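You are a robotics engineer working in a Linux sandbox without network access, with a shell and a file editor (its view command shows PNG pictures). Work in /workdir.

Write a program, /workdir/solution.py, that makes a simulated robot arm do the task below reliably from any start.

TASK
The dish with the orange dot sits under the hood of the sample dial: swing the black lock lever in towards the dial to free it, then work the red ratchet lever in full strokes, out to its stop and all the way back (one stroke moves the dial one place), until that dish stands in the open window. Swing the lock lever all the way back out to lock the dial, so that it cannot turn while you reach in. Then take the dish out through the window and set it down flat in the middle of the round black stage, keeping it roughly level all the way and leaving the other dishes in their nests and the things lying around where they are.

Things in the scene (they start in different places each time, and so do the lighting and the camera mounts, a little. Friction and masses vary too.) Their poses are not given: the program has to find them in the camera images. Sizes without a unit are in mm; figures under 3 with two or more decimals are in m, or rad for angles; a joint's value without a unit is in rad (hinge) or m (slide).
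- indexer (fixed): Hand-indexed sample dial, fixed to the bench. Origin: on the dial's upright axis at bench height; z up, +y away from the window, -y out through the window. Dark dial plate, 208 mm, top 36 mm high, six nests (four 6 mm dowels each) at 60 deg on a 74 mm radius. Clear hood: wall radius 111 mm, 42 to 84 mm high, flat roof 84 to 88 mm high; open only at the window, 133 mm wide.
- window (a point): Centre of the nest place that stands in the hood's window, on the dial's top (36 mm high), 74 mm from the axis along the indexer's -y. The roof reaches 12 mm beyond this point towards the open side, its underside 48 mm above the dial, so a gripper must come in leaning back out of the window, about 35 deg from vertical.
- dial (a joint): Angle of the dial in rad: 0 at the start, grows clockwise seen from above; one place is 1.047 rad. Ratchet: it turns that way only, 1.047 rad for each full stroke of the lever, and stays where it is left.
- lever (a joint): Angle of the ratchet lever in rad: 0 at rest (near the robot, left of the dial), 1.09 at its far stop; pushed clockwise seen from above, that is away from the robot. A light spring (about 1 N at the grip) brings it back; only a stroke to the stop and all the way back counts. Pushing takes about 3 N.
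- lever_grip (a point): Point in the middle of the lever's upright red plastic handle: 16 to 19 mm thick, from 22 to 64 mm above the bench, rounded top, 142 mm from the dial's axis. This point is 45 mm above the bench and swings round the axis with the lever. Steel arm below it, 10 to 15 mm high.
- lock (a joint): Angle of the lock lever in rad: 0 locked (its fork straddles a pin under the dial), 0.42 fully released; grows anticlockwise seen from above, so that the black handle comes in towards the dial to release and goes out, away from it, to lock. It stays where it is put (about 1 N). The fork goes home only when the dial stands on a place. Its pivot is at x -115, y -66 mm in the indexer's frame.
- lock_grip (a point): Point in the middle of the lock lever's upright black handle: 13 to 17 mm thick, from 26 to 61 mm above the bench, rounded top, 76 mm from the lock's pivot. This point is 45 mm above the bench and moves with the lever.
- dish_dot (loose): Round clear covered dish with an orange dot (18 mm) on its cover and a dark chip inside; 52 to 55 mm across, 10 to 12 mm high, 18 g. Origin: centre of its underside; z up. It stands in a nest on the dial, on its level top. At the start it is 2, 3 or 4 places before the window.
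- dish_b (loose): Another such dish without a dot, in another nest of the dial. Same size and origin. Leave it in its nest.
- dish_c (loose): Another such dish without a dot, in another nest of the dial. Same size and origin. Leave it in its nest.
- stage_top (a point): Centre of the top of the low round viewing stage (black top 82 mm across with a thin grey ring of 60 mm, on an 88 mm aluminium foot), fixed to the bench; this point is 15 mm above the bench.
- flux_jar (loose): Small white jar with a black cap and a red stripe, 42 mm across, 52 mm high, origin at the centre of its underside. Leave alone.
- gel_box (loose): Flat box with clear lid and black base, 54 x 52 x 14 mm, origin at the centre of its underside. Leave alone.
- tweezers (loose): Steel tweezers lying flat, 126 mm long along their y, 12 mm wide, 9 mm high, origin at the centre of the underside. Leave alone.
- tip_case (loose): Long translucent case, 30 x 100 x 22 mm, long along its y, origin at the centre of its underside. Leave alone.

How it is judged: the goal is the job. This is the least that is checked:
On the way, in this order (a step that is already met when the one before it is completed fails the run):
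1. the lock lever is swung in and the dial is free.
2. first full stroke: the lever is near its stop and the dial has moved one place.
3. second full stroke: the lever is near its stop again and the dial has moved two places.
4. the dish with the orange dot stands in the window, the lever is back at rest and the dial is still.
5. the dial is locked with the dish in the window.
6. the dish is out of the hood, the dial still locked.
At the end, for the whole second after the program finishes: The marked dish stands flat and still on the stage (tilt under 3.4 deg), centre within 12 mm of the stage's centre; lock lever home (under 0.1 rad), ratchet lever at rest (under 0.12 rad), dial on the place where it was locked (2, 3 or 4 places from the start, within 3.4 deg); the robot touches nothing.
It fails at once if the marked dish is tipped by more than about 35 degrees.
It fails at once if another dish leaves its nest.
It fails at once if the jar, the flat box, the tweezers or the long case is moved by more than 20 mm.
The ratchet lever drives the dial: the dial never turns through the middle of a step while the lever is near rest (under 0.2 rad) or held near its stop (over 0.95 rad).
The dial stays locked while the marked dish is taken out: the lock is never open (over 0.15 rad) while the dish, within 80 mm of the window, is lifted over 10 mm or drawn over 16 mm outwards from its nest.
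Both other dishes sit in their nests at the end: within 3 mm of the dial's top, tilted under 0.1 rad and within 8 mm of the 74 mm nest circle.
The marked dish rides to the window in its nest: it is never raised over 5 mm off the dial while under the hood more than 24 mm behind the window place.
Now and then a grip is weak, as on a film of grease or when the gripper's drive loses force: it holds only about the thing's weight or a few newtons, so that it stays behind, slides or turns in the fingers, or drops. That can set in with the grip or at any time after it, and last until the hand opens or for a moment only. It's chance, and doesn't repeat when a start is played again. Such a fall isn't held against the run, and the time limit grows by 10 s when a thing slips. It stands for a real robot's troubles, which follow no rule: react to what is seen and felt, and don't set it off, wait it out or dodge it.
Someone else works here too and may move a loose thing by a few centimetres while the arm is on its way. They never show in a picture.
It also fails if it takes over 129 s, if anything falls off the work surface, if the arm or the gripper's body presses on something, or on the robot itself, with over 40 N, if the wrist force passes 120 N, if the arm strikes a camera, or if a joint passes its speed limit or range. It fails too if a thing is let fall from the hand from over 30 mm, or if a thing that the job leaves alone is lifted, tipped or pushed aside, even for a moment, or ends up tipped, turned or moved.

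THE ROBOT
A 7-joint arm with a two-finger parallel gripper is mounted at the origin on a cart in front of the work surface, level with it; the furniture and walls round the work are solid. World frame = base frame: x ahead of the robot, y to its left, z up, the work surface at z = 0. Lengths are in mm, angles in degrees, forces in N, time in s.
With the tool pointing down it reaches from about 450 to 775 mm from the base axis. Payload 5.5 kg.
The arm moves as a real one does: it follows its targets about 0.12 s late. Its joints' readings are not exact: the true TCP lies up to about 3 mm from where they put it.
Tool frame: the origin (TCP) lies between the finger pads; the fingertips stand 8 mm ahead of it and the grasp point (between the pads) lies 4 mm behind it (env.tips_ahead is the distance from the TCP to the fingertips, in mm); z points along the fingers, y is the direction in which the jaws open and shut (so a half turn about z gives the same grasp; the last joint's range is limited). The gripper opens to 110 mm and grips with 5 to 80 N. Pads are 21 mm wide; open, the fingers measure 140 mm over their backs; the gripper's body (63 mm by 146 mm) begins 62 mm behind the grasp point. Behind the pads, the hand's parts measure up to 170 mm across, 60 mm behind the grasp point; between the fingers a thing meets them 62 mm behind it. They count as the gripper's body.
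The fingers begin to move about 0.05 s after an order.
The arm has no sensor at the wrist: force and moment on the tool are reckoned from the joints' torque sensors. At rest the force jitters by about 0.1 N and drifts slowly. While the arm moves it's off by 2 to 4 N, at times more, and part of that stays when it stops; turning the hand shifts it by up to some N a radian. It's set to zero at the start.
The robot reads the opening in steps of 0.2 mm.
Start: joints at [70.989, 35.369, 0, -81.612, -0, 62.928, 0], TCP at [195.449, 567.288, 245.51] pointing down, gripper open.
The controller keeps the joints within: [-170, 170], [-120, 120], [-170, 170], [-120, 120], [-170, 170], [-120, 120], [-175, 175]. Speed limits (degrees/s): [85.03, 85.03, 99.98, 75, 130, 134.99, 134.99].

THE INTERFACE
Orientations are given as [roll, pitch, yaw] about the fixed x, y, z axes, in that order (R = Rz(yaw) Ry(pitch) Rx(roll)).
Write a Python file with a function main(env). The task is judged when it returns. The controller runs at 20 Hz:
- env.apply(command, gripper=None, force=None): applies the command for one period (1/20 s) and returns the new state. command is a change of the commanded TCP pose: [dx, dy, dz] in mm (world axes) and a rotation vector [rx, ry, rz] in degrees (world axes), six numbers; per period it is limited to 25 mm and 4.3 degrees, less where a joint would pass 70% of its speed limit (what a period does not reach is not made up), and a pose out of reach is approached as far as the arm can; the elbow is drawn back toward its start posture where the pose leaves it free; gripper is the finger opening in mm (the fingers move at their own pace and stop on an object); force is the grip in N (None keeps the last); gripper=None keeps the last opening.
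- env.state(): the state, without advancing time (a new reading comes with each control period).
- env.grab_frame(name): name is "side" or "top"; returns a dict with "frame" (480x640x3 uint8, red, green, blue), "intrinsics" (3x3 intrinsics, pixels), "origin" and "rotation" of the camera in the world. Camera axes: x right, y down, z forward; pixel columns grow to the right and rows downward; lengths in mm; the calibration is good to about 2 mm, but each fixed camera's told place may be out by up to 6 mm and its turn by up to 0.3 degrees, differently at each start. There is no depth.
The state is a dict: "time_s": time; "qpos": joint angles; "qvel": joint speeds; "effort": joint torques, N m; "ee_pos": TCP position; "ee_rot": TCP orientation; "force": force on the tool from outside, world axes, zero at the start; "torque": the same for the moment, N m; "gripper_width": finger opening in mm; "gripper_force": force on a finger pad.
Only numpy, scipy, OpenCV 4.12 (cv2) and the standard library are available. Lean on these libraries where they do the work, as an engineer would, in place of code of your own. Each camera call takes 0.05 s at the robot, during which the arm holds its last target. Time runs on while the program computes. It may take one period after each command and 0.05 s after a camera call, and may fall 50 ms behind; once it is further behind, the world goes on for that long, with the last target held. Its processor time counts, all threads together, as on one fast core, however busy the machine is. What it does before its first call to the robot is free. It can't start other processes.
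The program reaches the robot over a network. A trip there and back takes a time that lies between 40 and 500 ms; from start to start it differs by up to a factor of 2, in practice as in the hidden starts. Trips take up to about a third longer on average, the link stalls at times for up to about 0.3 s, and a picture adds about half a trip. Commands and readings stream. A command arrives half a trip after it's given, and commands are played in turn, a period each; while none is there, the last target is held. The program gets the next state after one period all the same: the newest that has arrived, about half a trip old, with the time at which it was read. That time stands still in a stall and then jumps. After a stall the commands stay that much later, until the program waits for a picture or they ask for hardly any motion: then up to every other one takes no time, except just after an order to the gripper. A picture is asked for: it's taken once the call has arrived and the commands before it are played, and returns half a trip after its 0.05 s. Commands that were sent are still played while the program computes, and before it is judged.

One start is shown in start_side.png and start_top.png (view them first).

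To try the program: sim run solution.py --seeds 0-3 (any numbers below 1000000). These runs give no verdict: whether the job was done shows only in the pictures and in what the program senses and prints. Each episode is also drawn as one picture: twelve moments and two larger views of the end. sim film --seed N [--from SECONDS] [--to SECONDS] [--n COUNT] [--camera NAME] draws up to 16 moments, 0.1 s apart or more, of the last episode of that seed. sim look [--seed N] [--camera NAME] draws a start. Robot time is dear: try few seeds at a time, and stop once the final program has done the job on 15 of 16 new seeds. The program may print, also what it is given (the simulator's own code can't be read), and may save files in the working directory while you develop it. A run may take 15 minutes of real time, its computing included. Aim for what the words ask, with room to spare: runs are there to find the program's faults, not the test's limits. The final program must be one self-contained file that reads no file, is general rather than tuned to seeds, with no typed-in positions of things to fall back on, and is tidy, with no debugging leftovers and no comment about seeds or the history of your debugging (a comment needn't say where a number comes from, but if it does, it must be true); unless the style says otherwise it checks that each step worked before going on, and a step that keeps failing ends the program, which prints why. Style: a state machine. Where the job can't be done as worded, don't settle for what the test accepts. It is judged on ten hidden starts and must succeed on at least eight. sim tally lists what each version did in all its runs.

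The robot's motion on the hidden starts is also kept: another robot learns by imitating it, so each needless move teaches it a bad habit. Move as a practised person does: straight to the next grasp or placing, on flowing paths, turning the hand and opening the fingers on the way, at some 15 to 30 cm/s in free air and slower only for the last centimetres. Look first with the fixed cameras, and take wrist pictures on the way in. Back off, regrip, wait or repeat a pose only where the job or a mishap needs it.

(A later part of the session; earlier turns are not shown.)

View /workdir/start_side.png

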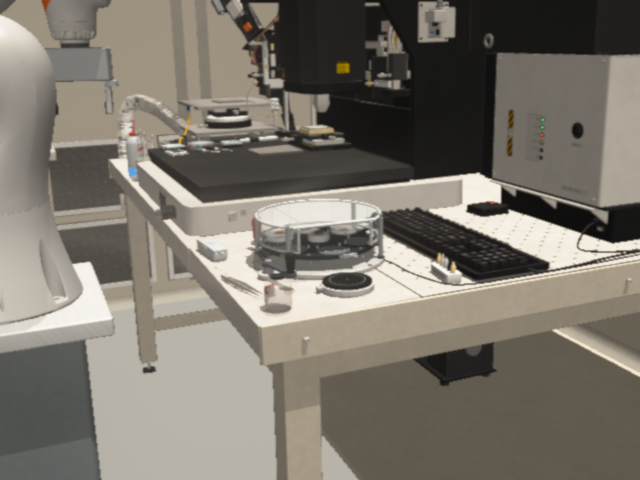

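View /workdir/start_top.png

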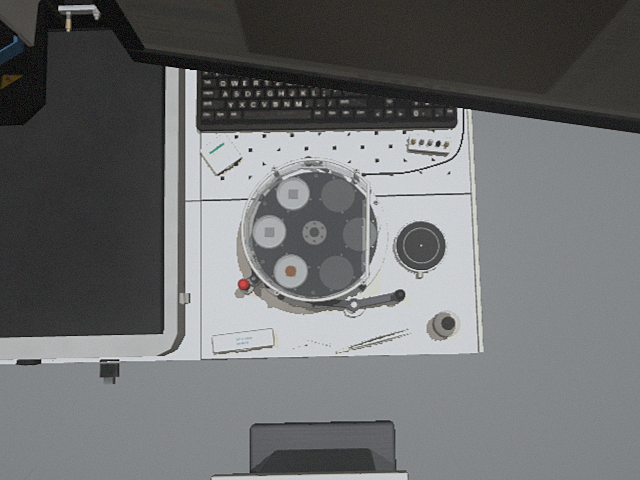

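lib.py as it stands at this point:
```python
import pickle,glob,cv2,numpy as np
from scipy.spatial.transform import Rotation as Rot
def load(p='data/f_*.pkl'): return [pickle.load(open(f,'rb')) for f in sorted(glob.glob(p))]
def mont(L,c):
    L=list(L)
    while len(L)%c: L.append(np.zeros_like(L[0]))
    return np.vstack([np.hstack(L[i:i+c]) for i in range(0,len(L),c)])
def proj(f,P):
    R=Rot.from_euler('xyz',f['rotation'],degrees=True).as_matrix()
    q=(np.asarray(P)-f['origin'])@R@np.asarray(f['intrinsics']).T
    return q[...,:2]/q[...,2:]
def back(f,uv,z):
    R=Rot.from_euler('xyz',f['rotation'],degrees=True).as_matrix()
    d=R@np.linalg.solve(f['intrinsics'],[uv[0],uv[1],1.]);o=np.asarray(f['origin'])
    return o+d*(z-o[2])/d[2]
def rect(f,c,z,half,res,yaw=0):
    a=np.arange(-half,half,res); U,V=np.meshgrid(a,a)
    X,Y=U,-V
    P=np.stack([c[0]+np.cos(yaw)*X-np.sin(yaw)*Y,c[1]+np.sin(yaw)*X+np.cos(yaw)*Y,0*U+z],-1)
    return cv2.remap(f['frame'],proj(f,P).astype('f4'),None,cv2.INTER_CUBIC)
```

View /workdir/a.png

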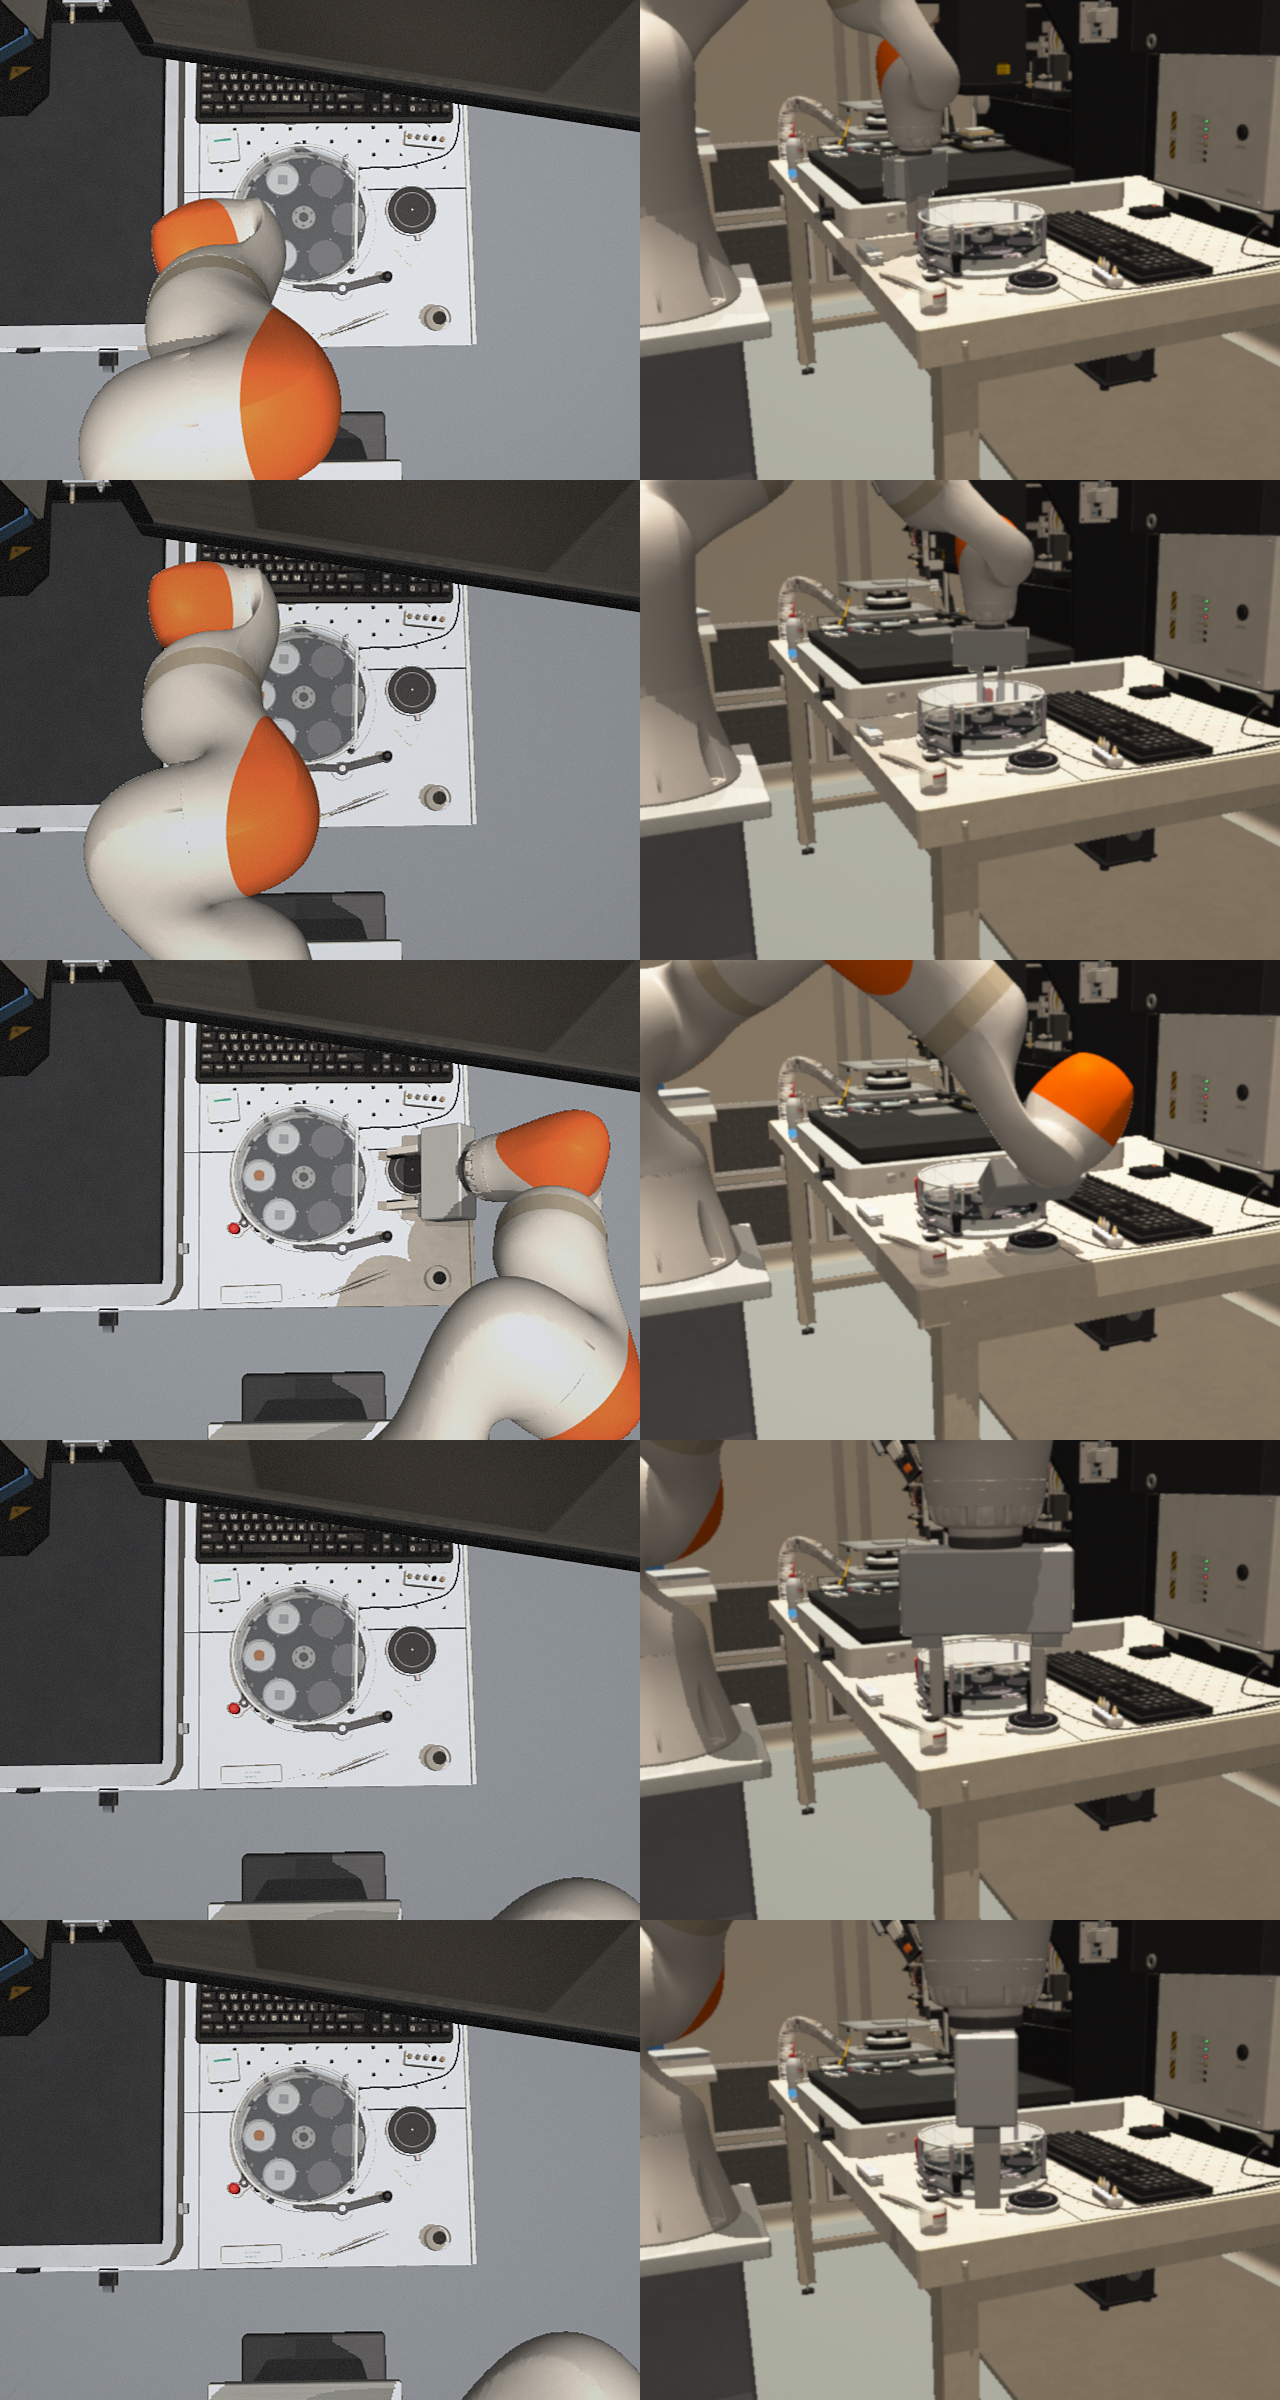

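```bash
cd /workdir; cat > v4.py <<'E'
from lib import *
import itertools
np.set_printoptions(precision=3,suppress=True,linewidth=200)
L,F=pickle.load(open('data/e1.pkl','rb'))
for i in (135,150,180,196,286,300,400,430,460,500,540): s=L[i][2];print(i,s['force'],s['torque'],s['effort'][6])
def draw(f,s,roi,k):
    x0,y0,x1,y1=roi
    im=cv2.resize(f['frame'][y0:y1,x0:x1,::-1],None,fx=k,fy=k,interpolation=cv2.INTER_CUBIC);raw=im.copy()
    R=Rot.from_euler('xyz',s['ee_rot'],degrees=True);w=s['gripper_width']/2
    for b in [((-31.5,31.5),(-73,73),(-138.5,-66)),((-10.5,10.5),(w,w+11),(-66,8)),((-10.5,10.5),(-w,-w-11),(-66,8))]:
        V=np.array(list(itertools.product(*b)));uv=((proj(f,R.apply(V)+s['ee_pos'])-[x0,y0]+.5)*k).astype(int)
        for i in range(8):
            for j in (1,2,4):
                if not i&j: cv2.line(im,tuple(uv[i].tolist()),tuple(uv[i+j].tolist()),(0,255,0))
    return [raw,im]
cv2.imwrite('a.png',mont(draw(F[2][0],F[2][2],(340,140,500,280),5)+draw(F[3][1],F[3][2],(190,100,510,380),2.5)[1:]+draw(F[4][1],F[4][2],(190,100,510,380),2.5)[1:],2))
E
python3 v4.py
```

View /workdir/a.png

```text
135 [-0.286 -1.114  0.338] [-0.313  0.023 -0.129] -0.10014138293906524
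150 [12.653  3.776 -7.73 ] [ 0.456 -2.109  0.02 ] 0.052313476133228565
180 [ 0.062 -3.041  1.409] [-0.729 -0.014 -0.199] -0.2135215336589471
196 [-0.34  -1.465  0.702] [-0.388 -0.    -0.146] -0.15724450614027644
286 [-0.122 -2.822  0.459] [-0.748  0.01  -0.142] -0.15003234553229097
300 [ 4.109  2.306 -3.509] [ 0.157 -0.72  -0.037] -0.06215781447091395
400 [2.964 8.509 0.419] [ 1.498 -0.772 -0.282] -0.2528830144195851
430 [-12.763  15.501   9.443] [3.081 2.339 0.014] 0.036008578416745686
460 [-0.427  2.336 -1.834] [ 0.277  0.125 -0.182] -0.29540511952414555
500 [  6.1   -11.341  -5.497] [-2.167 -1.057  0.162] 0.09185570350566635
540 [21.453  2.22  -6.434] [ 0.274 -3.898 -0.004] -0.0015668543780871392
```

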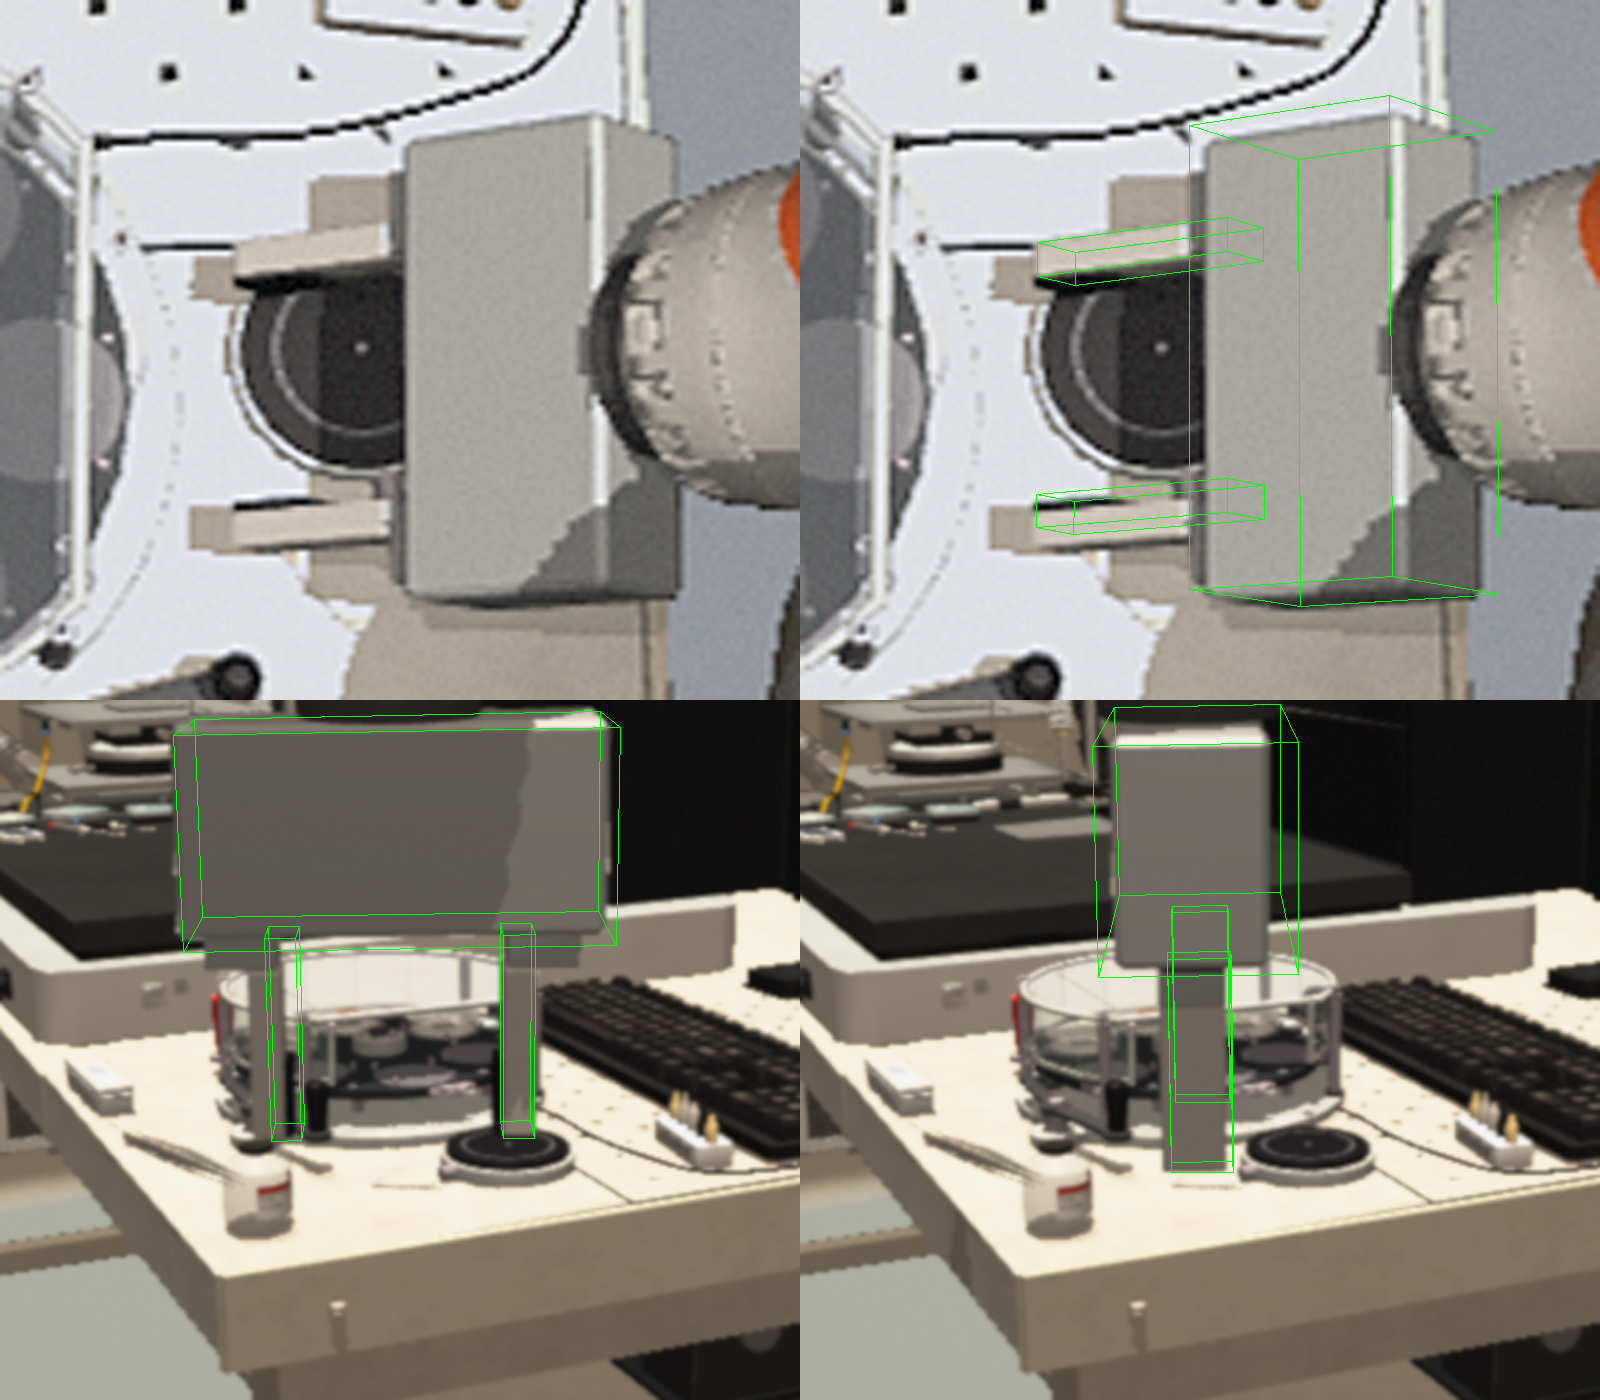

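```bash
cd /workdir; cat > solution.py <<'E'
"""Index the marked dish to the dial's window and move it to the viewing stage.

A state machine: SURVEY, UNLOCK, INDEX, LOCK, AIM, PICK, PLACE, CONFIRM.

The top camera gives the layout, shifted by its mounting error. That shift is found
by touch at the levers' stops, and again from the hand's outline before the grasp.
Lengths are in mm, angles in degrees, forces in N.
"""
from collections import Counter
from dataclasses import dataclass, field

import cv2
import numpy as np
from scipy.ndimage import gaussian_filter1d, uniform_filter1d
from scipy.optimize import least_squares
from scipy.spatial.transform import Rotation

# The indexer in its own frame; bearings run anticlockwise from its x axis.
DIAL_TOP, DIAL_RADIUS = 36.0, 104.0
PLINTH_TOP, PLINTH_RADIUS = 7.0, 122.0
NEST_CIRCLE, PLACE_ANGLE, WINDOW_BEARING = 74.0, 60.0, -90.0
HUB_TOP, HUB_RADIUS, HUB_BORE = 47.0, 19.5, 7.5
LEVER_ARM, LEVER_REST, LEVER_TRAVEL = 142.0, 128.0, -np.degrees(1.09)
LOCK_ARM, LOCK_HOME, LOCK_TRAVEL = 76.0, -78.0, np.degrees(0.42)
LOCK_PIVOT, LOCK_BAR_TOP = np.array([-115.0, -66.0]), 25.0
DISH_RADIUS, DISH_HEIGHT = 27.0, 11.0
STAGE_TOP, STAGE_RADIUS = 15.0, 41.0

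# Motion.
PERIOD = 0.05
FAST, STROKE, CAREFUL, CREEP = 280.0, 170.0, 90.0, 35.0    # mm/s
ACCELERATION = 800.0                                       # mm/s^2
TURN_RATE, LEAN_RATE = 68.0, 45.0                          # deg/s
OVER_HOOD, OVER_HANDLE, AT_HANDLE = 122.0, 90.0, 50.0      # TCP heights

# Grips. The fingers yield to twice the grip force, which cushions the levers' stops.
HANDLE_OPENING, HANDLE_FORCE = 38.0, 7.0
DISH_OPENING, DISH_FORCE = 67.0, 15.0
PAD_HALF_WIDTH = 10.5
DISH_LEAN = 60.0       # leaves the fingers room under the roof to lift the dish off its dowels
DISH_LIFT = 9.5
TIP_CLEARANCE = 2.5    # between the fingertips and what the dish stands on

MAX_FAILURES = 3
HOME, FAR = 0, 1       # the two stops of a lever


class GiveUp(Exception):
    """The job cannot be finished."""


def unit(bearing):
    angle = np.radians(bearing)
    return np.stack([np.cos(angle), np.sin(angle)], axis=-1)


def bearing_of(vector):
    return np.degrees(np.arctan2(vector[1], vector[0]))


def wrapped(angle):
    return (angle + 180.0) % 360.0 - 180.0


def turned(xy, angle):
    return np.asarray(xy) @ np.array([unit(angle), unit(angle + 90.0)])


def at_height(xy, z):
    return np.concatenate([xy, np.full(np.shape(xy)[:-1] + (1,), z)], axis=-1)


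# ---------------------------------------------------------------- seeing

class View:
    """A picture from the top camera, addressed in world coordinates as the camera tells them."""

    def __init__(self, shot):
        self.rgb = shot["frame"]
        self.grey = cv2.cvtColor(self.rgb, cv2.COLOR_RGB2GRAY).astype(np.float32)
        self.origin = np.asarray(shot["origin"])
        self.axes = Rotation.from_euler("xyz", shot["rotation"], degrees=True).as_matrix()
        self.projection = self.axes @ np.asarray(shot["intrinsics"]).T

    def centre(self):
        """Where the optical axis meets the bench."""
        ahead = self.axes[:, 2]
        return (self.origin - ahead * self.origin[2] / ahead[2])[:2]

    def sample(self, points, colour=False):
        """The picture's values at a two-dimensional array of world points."""
        rays = (points - self.origin) @ self.projection
        pixels = (rays[..., :2] / rays[..., 2:]).astype(np.float32)
        return cv2.remap(self.rgb if colour else self.grey, pixels, None, cv2.INTER_CUBIC,
                         borderMode=cv2.BORDER_REPLICATE)

    def plan(self, centre, z, reach, colour=False):
        """A square map of the plane at height z, 1 mm to the pixel, and each pixel's position."""
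        steps = np.arange(-reach, reach + 1.0)
        grid = np.dstack(np.meshgrid(steps, steps)) + centre
        return self.sample(at_height(grid, z), colour), grid

    def match_round(self, centre, z, reach, size, brightness):
        """Position of a round pattern given as brightness by radius, or None."""
        image, grid = self.plan(centre, z, reach)
        radius = np.hypot(*np.mgrid[-size:size + 1, -size:size + 1])
        scores = cv2.matchTemplate(image, brightness(radius).astype(np.float32),
                                   cv2.TM_CCOEFF_NORMED)
        _, best, _, (column, row) = cv2.minMaxLoc(scores)
        return grid[row + size, column + size] if best > 0.6 else None

    def fit_disc(self, centre, z, radius, bright=True):
        """Refine the centre of a disc from its edge."""
        spokes = unit(np.arange(0.0, 360.0, 5.0))
        for span in (4.0, 2.5):
            radii = np.arange(radius - span, radius + span, 0.25)
            profiles = self.sample(at_height(centre + spokes[:, None] * radii[:, None], z))
            slope = gaussian_filter1d(profiles, 3, axis=1, order=1, mode="nearest")
            edge = centre + spokes * radii[(-slope if bright else slope).argmax(axis=1), None]
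            fit = least_squares(lambda c: np.linalg.norm(edge - c[:2], axis=1) - c[2],
                                [*centre, radius], loss="cauchy", f_scale=0.4, xtol=1e-5).x
            centre, radius = fit[:2], fit[2]
        return centre

    def spots(self, centre, z, reach, hue, hue_span):
        """Centres of the saturated spots of a hue that are some 18 mm across, largest first."""
        image, grid = self.plan(centre, z, reach, colour=True)
        hsv = cv2.cvtColor(image, cv2.COLOR_RGB2HSV)
        mask = ((abs(wrapped(2.0 * hsv[..., 0] - hue)) < hue_span)
                & (hsv[..., 1] > 90) & (hsv[..., 2] > 60)).astype(np.uint8)
        mask = cv2.morphologyEx(mask, cv2.MORPH_OPEN, np.ones((3, 3), np.uint8))
        mask = cv2.morphologyEx(mask, cv2.MORPH_CLOSE, np.ones((9, 9), np.uint8))
        _, _, stats, centroids = cv2.connectedComponentsWithStats(mask)
        return [grid[0, 0] + centroids[i] for i in np.argsort(-stats[:, cv2.CC_STAT_AREA])
                if stats[i, cv2.CC_STAT_AREA] > 90 and stats[i, 2:4].max() < 30]


@dataclass
class Layout:
    """The fixed things, as the camera tells them."""
    axis: np.ndarray
    yaw: float
    stage: np.ndarray

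    def point(self, xy):
        return self.axis + turned(xy, self.yaw)

    def places_to_window(self, dish):
        """How many places a dish has yet to travel; negative if it is just past the window."""
        ahead = bearing_of(dish - self.axis) - self.yaw - WINDOW_BEARING
        return ((ahead + 90.0) % 360.0 - 90.0) / PLACE_ANGLE


def find_layout(view):
    """Find the indexer by its hub, red handle, nests and lock pivot, and the stage; or None."""
    hub = view.match_round(view.centre(), HUB_TOP, 280, 32,
                           lambda r: (r > HUB_BORE) & (r < HUB_RADIUS))
    if hub is None:
        return None
    hub = view.fit_disc(hub, HUB_TOP, HUB_RADIUS)
    handles = [spot for spot in view.spots(hub, 57.0, 170, hue=0.0, hue_span=12.0)
               if abs(np.linalg.norm(spot - hub) - LEVER_ARM) < 6.0]
    if not handles:
        return None
    yaw = wrapped(bearing_of(handles[0] - hub) - LEVER_REST)

    nests = NEST_CIRCLE * unit(WINDOW_BEARING + PLACE_ANGLE * np.array([1, 2, 4, 5]))
    model = np.array([(0.0, 0.0), LEVER_ARM * unit(LEVER_REST), LOCK_PIVOT, *nests])
    seen = np.array([hub, handles[0],
                     view.fit_disc(hub + turned(LOCK_PIVOT, yaw), LOCK_BAR_TOP + 3.0, 5.0),
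                     *(view.fit_disc(hub + turned(nest, yaw), DIAL_TOP + 3.0, DISH_RADIUS)
                       for nest in nests)])
    fit = least_squares(lambda p: (p[:2] + turned(model, p[2]) - seen).ravel(), [*hub, yaw],
                        loss="soft_l1", f_scale=0.5).x

    stage = view.match_round(hub + 200.0 * unit(yaw + WINDOW_BEARING), STAGE_TOP, 170, 48,
                             lambda r: r > STAGE_RADIUS)
    if stage is None:
        return None
    return Layout(fit[:2], fit[2], view.fit_disc(stage, STAGE_TOP, STAGE_RADIUS, bright=False))


def find_dish(view, layout, floor):
    """Centre of the marked dish if it stands at the height `floor`, or None."""
    dots = view.spots(layout.point((0.0, -80.0)), floor + DISH_HEIGHT, 180,
                      hue=26.0, hue_span=15.0)
    return dots[0] if dots else None


def find_dish_and_floor(view, layout):
    """Centre of the marked dish (or None) and the height of what it stands or leans on."""
    dish = find_dish(view, layout, DIAL_TOP)
    if dish is None or np.linalg.norm(dish - layout.axis) < DIAL_RADIUS:
        return dish, DIAL_TOP
    floor = np.interp(np.linalg.norm(dish - layout.stage),
                      [STAGE_RADIUS, STAGE_RADIUS + DISH_RADIUS], [STAGE_TOP, 0.0])
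    if np.linalg.norm(dish - layout.axis) < PLINTH_RADIUS + DISH_RADIUS:
        floor = max(floor, PLINTH_TOP)
    return find_dish(view, layout, floor), floor


def lock_angle(view, layout):
    """How far the lock lever is swung in: the direction of its dark bar."""
    angles = np.arange(-12.0, LOCK_TRAVEL + 12.0, 0.25)
    bar = np.mgrid[35.0:66.0:2.0, -7.0:7.1:1.0].reshape(2, -1).T
    points = np.array([layout.point(LOCK_PIVOT + turned(bar, LOCK_HOME + a)) for a in angles])
    return angles[view.sample(at_height(points, LOCK_BAR_TOP)).mean(axis=1).argmin()]


def hand_edges(opening):
    """Edges of the leaning hand that show from above, as pairs of points in the tool frame."""
    pad, back = opening / 2 + 2.0, opening / 2 + 14.0
    top = -PAD_HALF_WIDTH
    edges = [((-25, -68, -69), (-25, 68, -69))]
    for s in (-1, 1):
        edges += [((-25, s * 73, -75), (-25, s * 73, -135)),
                  ((25, s * 52, -141), (25, s * 70, -141)),
                  ((top, s * pad, 8), (top, s * back, 8)),
                  ((top, s * pad, 6), (top, s * pad, -18)),
                  ((top, s * back, 6), (top, s * back, -50))]
    return np.array(edges, float)


def hand_shift(view, state, guess):
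    """The shift from camera to arm coordinates that lays the hand's edges on the picture's."""
    steps = np.arange(-7.0, 7.1, 0.25)
    shifts = guess + np.dstack(np.meshgrid(steps, steps)).reshape(-1, 2)
    tool = Rotation.from_euler("xyz", state["ee_rot"], degrees=True)
    score = np.zeros(len(shifts))
    for edge in hand_edges(state["gripper_width"]):
        start, end = tool.apply(edge) + state["ee_pos"]
        across = np.cross(end - start, start - view.origin)
        across /= np.linalg.norm(across)
        count = int(np.clip(np.linalg.norm(end - start) / 5, 6, 16))
        points = np.linspace(start, end, count) - at_height(shifts, 0.0)[:, None]
        contrast = abs(view.sample(points + across) - view.sample(points - across))
        score += np.sqrt(contrast).sum(axis=1)
    return shifts[score.argmax()]


# ---------------------------------------------------------------- moving

def pose(xy, z, jaws, lean=0.0):
    """A hand pose: TCP, bearing of the jaws' axis, and lean about that axis."""
    return np.array([xy[0], xy[1], z, jaws, lean])


def orientation(hand_pose):
    down = Rotation.from_euler("xyz", [180.0, 0.0, -90.0], degrees=True)
    return Rotation.from_euler("ZX", hand_pose[3:], degrees=True) * down


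def rounded_path(start, legs):
    """Poses and speed limits along legs of (end pose, speed, rounding of the corner there)."""
    corners = [start] + [leg[0] for leg in legs]
    t = np.linspace(0.0, 1.0, 40)[1:, None]
    poses, speeds = [start], [legs[0][1]]
    for i, (corner, speed, rounding) in enumerate(legs[:-1]):
        before, after = poses[-1] - corner, corners[i + 2] - corner
        enter = corner + before * min(0.95, rounding / (np.linalg.norm(before[:3]) + 1e-6))
        leave = corner + after * min(0.6, rounding / (np.linalg.norm(after[:3]) + 1e-6))
        poses.extend(poses[-1] + t * (enter - poses[-1]))
        poses.extend((1 - t) ** 2 * enter + 2 * t * (1 - t) * corner + t ** 2 * leave)
        speeds += [speed] * len(t) + [max(speed, legs[i + 1][1])] * len(t)
    poses.extend(poses[-1] + t * (corners[-1] - poses[-1]))
    speeds += [legs[-1][1]] * len(t)
    return np.array(poses), np.array(speeds)


def timed(poses, speeds):
    """One pose per control period along a dense path, from rest to rest."""
    steps = np.diff(poses, axis=0) * [1.0, 1.0, 1.0, 1.0, 3.0]    # turning counts as distance
    lengths = np.linalg.norm(steps, axis=1) + 1e-9
    bends = np.linalg.norm(np.diff(steps / lengths[:, None], axis=0), axis=1) + 1e-9
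    turning = (abs(np.diff(poses[:, 3:], axis=0)) / [TURN_RATE, LEAN_RATE]).max(axis=1)
    moving = np.linalg.norm(steps[:, :3], axis=1) / np.broadcast_to(speeds, len(poses))[1:]
    limit = lengths / np.maximum(np.maximum(turning, moving), 1e-12)
    limit[:-1] = np.minimum(limit[:-1], np.sqrt(ACCELERATION * lengths[1:] / bends))
    speed = np.r_[0.0, limit[:-1], 0.0]
    for i, length in enumerate(lengths):
        speed[i + 1] = min(speed[i + 1], np.sqrt(speed[i] ** 2 + 2 * ACCELERATION * length))
    for i, length in reversed(list(enumerate(lengths))):
        speed[i] = min(speed[i], np.sqrt(speed[i + 1] ** 2 + 2 * ACCELERATION * length))
    times = np.r_[0.0, np.cumsum(2 * lengths / (speed[:-1] + speed[1:]))]
    ticks = np.arange(-PERIOD, times[-1] + 2 * PERIOD, PERIOD)
    samples = np.column_stack([np.interp(ticks, times, column) for column in poses.T])
    return uniform_filter1d(samples, 3, axis=0, mode="nearest")[1:]


class Arm:
    """Streams poses to the robot and keeps its newest reading."""

    def __init__(self, env):
        self.env = env
        self.state = env.state()
        self.rotation = Rotation.from_euler("xyz", self.state["ee_rot"], degrees=True)
        self.pose = np.r_[self.state["ee_pos"], wrapped(self.state["ee_rot"][2] + 90.0), 0.0]

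    @property
    def width(self):
        return self.state["gripper_width"]

    @property
    def force(self):
        return np.asarray(self.state["force"])

    def step(self, target, opening=None, force=None):
        rotation = orientation(target)
        turn = (rotation * self.rotation.inv()).as_rotvec(degrees=True)
        self.state = self.env.apply(np.r_[target[:3] - self.pose[:3], turn], opening, force)
        self.pose, self.rotation = target, rotation

    def follow(self, poses, speeds, abort=None, opening=None):
        """Run along a path; False if `abort` cut it short. `opening` is set on the way."""
        targets = timed(poses, speeds)
        for i, target in enumerate(targets):
            velocity = target - self.pose
            self.step(target, opening if i >= 0.45 * len(targets) else None)
            if abort is not None and abort():
                for share in (0.6, 0.25):
                    self.step(self.pose + share * velocity)
                return False
        return True

    def move(self, *legs, abort=None, opening=None):
        return self.follow(*rounded_path(self.pose, legs), abort, opening)

    def raised(self, z):
        """The present pose, at height z or above."""
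        return pose(self.pose, max(z, self.pose[2]), *self.pose[3:])

    def bump_guard(self, limit=14.0):
        """A test for a force that was not there when it was made."""
        before = self.force
        return lambda: np.linalg.norm(self.force - before) > limit

    def fingers(self, opening, force=None):
        for _ in range(3):
            self.step(self.pose, opening, force)

    def look(self):
        """Take a picture. It waits for the commands under way, so the reading is current too."""
        view = View(self.env.grab_frame("top"))
        self.state = self.env.state()
        for _ in range(12):
            if np.abs(self.state["qvel"]).max() < 0.6:
                break
            self.step(self.pose)
        return view


@dataclass
class Lever:
    """A handle that swings between two stops, held with the jaws along its path."""
    pivot: np.ndarray      # as the camera tells it
    arm: float
    bearings: tuple        # of the handle at HOME and at FAR
    stiffness: float       # of the stops, N/mm
    thickness: float       # of the handle, until the fingers have measured it
    stops: dict = field(default_factory=dict)    # where the handle was felt to stop

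    def into_stop(self, end):
        """The direction in which the handle runs into a stop."""
        return unit(self.bearings[end] + 90.0 * self.sense(end))

    def sense(self, end):
        return np.sign(self.bearings[end] - self.bearings[1 - end])

    def stop_bearing(self, end, shift, beyond=0.0):
        """Bearing of the handle `beyond` mm past a stop, as felt if it has been."""
        bearing = self.bearings[end]
        if end in self.stops:
            bearing += wrapped(bearing_of(self.stops[end] - self.pivot - shift) - bearing)
        return bearing + self.sense(end) * np.degrees(beyond / self.arm)

    def stop_error(self, end):
        """How much further on a stop was felt than the camera tells."""
        told = self.pivot + self.arm * unit(self.bearings[end])
        return (self.stops[end] - told) @ self.into_stop(end)

    def hand_pose(self, bearing, shift, z=AT_HANDLE):
        return pose(self.pivot + shift + self.arm * unit(bearing), z, bearing % 180.0 - 90.0)


# ---------------------------------------------------------------- the job

class Job:
    """The state machine: each state is a method that returns the next state, or None."""

    def __init__(self, env):
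        self.arm = Arm(env)
        self.tips_ahead = env.tips_ahead
        self.failures = Counter()
        self.shift = np.zeros(2)    # from camera to arm coordinates
        self.layout = self.lock = self.ratchet = None
        self.strokes_left = 0
        self.dish, self.floor = None, DIAL_TOP

    def run(self):
        state = self.survey
        while state is not None:
            print(f"{self.arm.state['time_s']:5.1f} s  {state.__name__.upper()}")
            state = state()

    def retry(self, state, reason):
        """Go to `state` after a failure, unless that failure keeps coming back."""
        self.failures[reason] += 1
        if self.failures[reason] >= MAX_FAILURES:
            raise GiveUp(reason)
        print(f"         {reason}; trying again")
        return state

    # ----- states

    def survey(self):
        view = self.arm.look()
        self.layout = layout = find_layout(view)
        if layout is None:
            return self.retry(self.survey, "the indexer or the stage is not to be seen")
        dish = find_dish(view, layout, DIAL_TOP)
        if dish is None:
            return self.retry(self.survey, "the orange dot is not to be seen")
        self.strokes_left = round(layout.places_to_window(dish))
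        home, rest = layout.yaw + LOCK_HOME, layout.yaw + LEVER_REST
        self.lock = Lever(layout.point(LOCK_PIVOT), LOCK_ARM, (home, home + LOCK_TRAVEL),
                          stiffness=18.0, thickness=15.5)
        self.ratchet = Lever(layout.axis, LEVER_ARM, (rest, rest + LEVER_TRAVEL),
                             stiffness=4.0, thickness=18.0)
        return self.unlock

    def unlock(self):
        done = self.take_handle(self.lock, HOME) and self.swing_and_feel(self.lock, FAR, CAREFUL)
        self.arm.fingers(HANDLE_OPENING)
        return self.index if done else self.retry(self.unlock, "the lock did not swing in")

    def index(self):
        arm, ratchet = self.arm, self.ratchet
        sound = self.take_handle(ratchet, HOME)
        while sound and self.strokes_left > 0:
            if FAR in ratchet.stops:
                sound = self.swing(ratchet, FAR, STROKE, beyond=1.5)
            else:
                sound = self.swing_and_feel(ratchet, FAR, STROKE)
            if sound:
                self.strokes_left -= 1
            sound &= self.swing(ratchet, HOME, STROKE, beyond=1.5)
        arm.fingers(HANDLE_OPENING)

        view = arm.look()
        dish = find_dish(view, self.layout, DIAL_TOP)
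        if dish is None:    # the arm hides it only while it is two or more places away
            self.strokes_left = 2
        else:
            places = self.layout.places_to_window(dish)
            if abs(places) < 0.06:
                return self.relock
            if places < 0:
                raise GiveUp("the marked dish has gone past the window")
            self.strokes_left = int(np.ceil(places - 0.06))
        if lock_angle(view, self.layout) < 0.75 * LOCK_TRAVEL:
            return self.retry(self.unlock, "the dial is not free")
        return self.retry(self.index, "the marked dish has not reached the window")

    def relock(self):
        done = self.take_handle(self.lock, FAR) and self.swing_and_feel(self.lock, HOME, CAREFUL)
        self.arm.fingers(HANDLE_OPENING)
        return self.aim if done else self.retry(self.relock, "the lock did not swing out")

    def aim(self):
        """Lean the hand in front of the window; check the lock and sight the dish and the hand."""
        arm, layout = self.arm, self.layout
        ready = pose(layout.point((0.0, -135.0)) + self.shift, 64.0, layout.yaw, DISH_LEAN)
        if arm.pose[4] < DISH_LEAN / 2:
            clear = pose(layout.point((-25.0, -145.0)) + self.shift, OVER_HANDLE - 5.0,
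                         layout.yaw, 0.8 * DISH_LEAN)
            arm.move((arm.raised(OVER_HANDLE), FAST, 18.0), (clear, FAST, 25.0),
                     (ready, FAST, 0.0), opening=DISH_OPENING)
        arm.step(arm.pose)
        view = arm.look()
        if lock_angle(view, layout) > 4.0:
            return self.retry(self.relock, "the lock is not home")
        self.shift = hand_shift(view, arm.state, self.shift)
        self.dish, self.floor = find_dish_and_floor(view, layout)
        if self.dish is None:
            return self.retry(self.search, "the marked dish is not to be seen")
        return self.pick

    def pick(self):
        arm = self.arm
        grasp = self.dish_pose(self.dish, self.floor)
        if self.floor == DIAL_TOP:
            lead_in = grasp + self.outwards(16.0, up=5.0)
        else:
            lead_in = grasp + self.outwards(0.0, up=22.0)
        bumped = arm.bump_guard()
        if arm.move((lead_in, STROKE, 10.0), (grasp, 1.5 * CREEP, 0.0), abort=bumped):
            arm.step(arm.pose)
            arm.fingers(0.0, DISH_FORCE)
            arm.look()
            if abs(arm.width - 2 * DISH_RADIUS) < 4.0:
                return self.place
        return self.retry(self.search, "the dish was not gripped")

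    def place(self):
        arm, layout = self.arm, self.layout
        held = arm.width
        down = self.dish_pose(layout.stage, STAGE_TOP - 0.3)
        if self.floor == DIAL_TOP:
            way_out = DIAL_RADIUS + DISH_RADIUS + 14.0 - np.linalg.norm(self.dish - layout.axis)
            legs = [(arm.pose + self.outwards(0.0, up=DISH_LIFT), CREEP, 3.0),
                    (arm.pose + self.outwards(way_out, up=DISH_LIFT + 2.0), STROKE, 14.0)]
        else:
            legs = [(arm.raised(down[2] + 12.0), CAREFUL, 5.0)]
        legs += [(down + self.outwards(0.0, up=12.0), STROKE, 8.0), (down, CREEP, 0.0)]
        if not arm.move(*legs, abort=lambda: arm.width < held - 6.0):
            return self.retry(self.search, "the dish slipped from the fingers")
        arm.step(arm.pose)
        arm.step(arm.pose)
        return self.confirm

    def confirm(self):
        """Let go, lift the hand clear and see that the dish stands in the middle of the stage."""
        arm, layout = self.arm, self.layout
        arm.fingers(DISH_OPENING)
        arm.move((arm.pose + self.outwards(15.0, up=45.0), STROKE, 0.0))
        self.dish, self.floor = find_dish_and_floor(arm.look(), layout)
        if self.dish is None:
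            return self.retry(self.search, "the marked dish is not to be seen")
        miss = np.linalg.norm(self.dish - layout.stage)
        if miss > 6.0:
            return self.retry(self.pick, "the dish is not in the middle of the stage")
        print(f"Done: the dish stands {miss:.1f} mm from the middle of the stage.")
        return None

    def search(self):
        """After a mishap with the dish: back the open hand out of the way and find it again."""
        arm, layout = self.arm, self.layout
        arm.fingers(DISH_OPENING)
        back = pose(layout.point((0.0, -190.0)) + self.shift, 75.0, layout.yaw, DISH_LEAN)
        arm.move((arm.pose + self.outwards(20.0, up=15.0), CAREFUL, 12.0), (back, STROKE, 0.0))
        self.dish, self.floor = find_dish_and_floor(arm.look(), layout)
        if self.dish is None:
            return self.retry(self.search, "the marked dish is not to be seen")
        return self.pick

    # ----- working the levers

    def take_handle(self, lever, end):
        """Go to a lever's handle and grip it; True if it is between the fingers."""
        arm = self.arm
        grip = lever.hand_pose(lever.stop_bearing(end, self.shift), self.shift)
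        if np.linalg.norm(grip[:3] - arm.pose[:3]) > 12.0 and not self.cross_to(grip):
            return False
        free = arm.force
        arm.fingers(0.0, HANDLE_FORCE)
        arm.look()
        if arm.width < 9.0:
            return False
        pressure = (free - arm.force)[:2] @ lever.into_stop(end)
        if pressure < 1.3 * HANDLE_FORCE:
            lever.thickness = arm.width
        if pressure > 5.0:
            self.note_stop(lever, end, pressure)
        return True

    def cross_to(self, grip):
        """Arc round the robot's base, over the hood and down to a handle; False on a bump."""
        arm = self.arm
        above = pose(grip, OVER_HOOD, grip[3])
        legs = [(above, FAST, 45.0), (grip, STROKE, 0.0)]
        if arm.pose[2] < OVER_HOOD:
            legs.insert(0, (arm.raised(OVER_HOOD), FAST, 45.0))
        else:
            middle = (arm.pose + above) / 2
            reach = (np.linalg.norm(arm.pose[:2]) + np.linalg.norm(above[:2])) / 2
            middle[:2] *= reach / np.linalg.norm(middle[:2])
            legs.insert(0, (middle, FAST, 250.0))
        return arm.move(*legs, abort=arm.bump_guard(), opening=HANDLE_OPENING)

    def swing(self, lever, end, speed, beyond):
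        """Swing the held handle until `beyond` mm past a stop; False if it jams or is lost."""
        arm = self.arm
        start = bearing_of(arm.pose[:2] - lever.pivot - self.shift)
        bearings = np.linspace(start, lever.stop_bearing(end, self.shift, beyond), 60)
        arc = np.array([lever.hand_pose(bearing, self.shift) for bearing in bearings])
        arc += np.linspace(1.0, 0.0, len(arc))[:, None] * (arm.pose - arc[0])

        def amiss():
            on_the_way = np.linalg.norm(arm.state["ee_pos"][:2] - arc[-1, :2]) > 15.0
            return arm.width < 9.0 or (on_the_way and arm.width > widest)

        widest = max(arm.width, lever.thickness) + 8.0
        return arm.follow(arc, speed, abort=amiss)

    def swing_and_feel(self, lever, end, speed):
        """Swing the held handle until a stop makes the fingers yield; False if none does."""
        arm = self.arm
        pressure = 2 * HANDLE_FORCE
        for extra in (1.5, 4.5, 8.0, 12.0):
            if not self.swing(lever, end, speed, pressure / lever.stiffness + extra):
                return False
            arm.look()
            if arm.state["gripper_force"] < 0.6 * HANDLE_FORCE:
                return False
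            if arm.width > lever.thickness + 0.5:
                self.note_stop(lever, end, pressure)
                return True
        return False

    def note_stop(self, lever, end, pressure):
        """Record the stop the handle is pressed on, and fit the shift to all stops felt so far."""
        give = (self.arm.width - lever.thickness) / 2 + pressure / lever.stiffness
        lever.stops[end] = self.arm.state["ee_pos"][:2] - give * lever.into_stop(end)
        felt = [(each, stop) for each in (self.lock, self.ratchet) for stop in each.stops]
        directions = np.array([each.into_stop(stop) for each, stop in felt])
        errors = np.array([each.stop_error(stop) for each, stop in felt])
        self.shift = np.linalg.solve(directions.T @ directions + 0.06 * np.eye(2),
                                     directions.T @ errors)

    # ----- handling the dish

    def outwards(self, distance, up=0.0):
        """A change of pose out through the window and upwards."""
        return pose(distance * unit(self.layout.yaw + WINDOW_BEARING), up, 0.0)

    def dish_pose(self, centre, floor):
        """The leaning pose that puts the pads' lowest corners at the sides of a dish."""
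        cos, sin = unit(DISH_LEAN)
        corner_below = self.tips_ahead * cos + PAD_HALF_WIDTH * sin
        return pose(centre + self.shift, floor + TIP_CLEARANCE + corner_below,
                    self.layout.yaw, DISH_LEAN)


def main(env):
    cv2.setNumThreads(1)
    try:
        Job(env).run()
    except GiveUp as reason:
        print(f"Gave up: {reason}.")
E
python3 - <<'E'
import re
s=open('/workdir/solution.py').read()
s=s.replace("""        def amiss():
            on_the_way""","""        def amiss():
            widths.append(arm.width)
            on_the_way""").replace("""        widest = max(arm.width, lever.thickness) + 8.0
        return arm.follow(arc, speed, abort=amiss)
""","""        widths, widest = [], max(arm.width, lever.thickness) + 8.0
        if not arm.follow(arc, speed, abort=amiss):
            return False
        if np.linalg.norm(arc[-1, :2] - arc[0, :2]) > 20.0:
            lever.thickness = min(widths)
        return True
""")
open('/workdir/solution.py','w').write(s)
E
cat > t1.py <<'E'
from lib import *
import solution as S,time
for d in load():
    t=time.process_time();v=S.View(d['top']);L=S.find_layout(v);q=S.find_dish(v,L,36)
    print(L,round(L.places_to_window(q),3),S.lock_angle(v,L),round(time.process_time()-t,2))
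L,F=pickle.load(open('data/e1.pkl','rb'));t=time.process_time()
print(S.hand_shift(S.View(F[2][0]),F[2][2],np.zeros(2)),time.process_time()-t, Rot.from_euler('xyz',F[2][2]['ee_rot'],degrees=True).as_matrix())
E
OMP_NUM_THREADS=1 python3 t1.py
cat > dbg_tail.py <<'E'

import pickle as _pk
_main=main
_ns=Job.note_stop
def _n(self,lever,end,p):
    _ns(self,lever,end,p); print('   stop','lock' if lever is self.lock else 'ratchet',end,'err %.1f w %.1f d %.1f p %.1f'%(lever.stop_error(end),self.arm.width,lever.thickness,p),self.shift.round(1))
Job.note_stop=_n
_hs=hand_shift; _H=[]
def hand_shift(v,s,g):
    r=_hs(v,s,g); print('   hand',g.round(1),r.round(1)); _H.append((len(_F)-1,s,g,r)); return r
_la=lock_angle
def lock_angle(v,l):
    r=_la(v,l); print('   lock',r); return r
_pw=Layout.places_to_window
def _p(self,d):
    r=_pw(self,d); print('   places %.3f'%r); return r
Layout.places_to_window=_p
_L=[];_F=[]
class _E:
    def __init__(s,e): s.e=e; s.tips_ahead=e.tips_ahead; s.p=np.array(e.state()['ee_pos'])
    def state(s): return s.e.state()
    def apply(s,c,g=None,f=None):
        g,f=_hook(s,g,f)
        r=s.e.apply(c,g,f); s.p=s.p+c[:3]; _L.append((s.p,g,r)); return r
    def grab_frame(s,n):
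        r=s.e.grab_frame(n); _F.append((r,s.e.state())); _L.append((s.p,'pic',s.e.state())); return r
def _hook(s,g,f): return g,f
def main(env):
    try: _main(_E(env))
    finally:
        k='%d'%(abs(_F[0][0]['origin'][0])*1000); print('   id',k)
        _pk.dump((_L,_F,_H),open('data/r_%s.pkl'%k,'wb'))
E
cat solution.py dbg_tail.py > dbg.py
```

```text
Layout(axis=array([560.83062319, -26.98849221]), yaw=np.float64(-1.7082968179372289), stage=array([ 577.64406532, -216.55312976])) 2.995 -1.25 0.42
Layout(axis=array([534.77657217, -14.84790043]), yaw=np.float64(1.3881035889517481), stage=array([ 523.80411884, -189.79062757])) 1.999 -1.25 0.3
Layout(axis=array([ 5.46883999e+02, -2.79812176e-01]), yaw=np.float64(3.582833151529356), stage=array([ 557.47573704, -174.10936857])) 1.998 -0.25 0.32
Layout(axis=array([519.06862802, -38.02141977]), yaw=np.float64(0.9357889881067006), stage=array([ 549.24590826, -222.63214021])) 1.999 0.25 0.34
Layout(axis=array([540.01180816, -29.70406758]), yaw=np.float64(-0.8733888850477733), stage=array([ 557.26797051, -206.11977967])) 2.999 -1.25 0.32
Layout(axis=array([550.43716923,  -4.82421513]), yaw=np.float64(-2.062458035530108), stage=array([ 564.24036308, -187.58205123])) 3.0 0.25 0.28
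Layout(axis=array([551.87637946, -18.06517558]), yaw=np.float64(-4.02327807843856), stage=array([ 534.19275178, -188.84908221])) 3.001 0.0 0.3
Layout(axis=array([522.85546817,  -2.36396107]), yaw=np.float64(3.985376101764746), stage=array([ 523.69148091, -191.71046316])) 2.998 0.25 0.3
[ 3.25 -1.25] 0.1009507300000001 [[-2.24534659e-02 -9.99390475e-01  2.67305172e-02]
 [-6.42396739e-01  3.49095739e-02  7.65576744e-01]
 [-7.66043257e-01  1.82541986e-05 -6.42789023e-01]]
```

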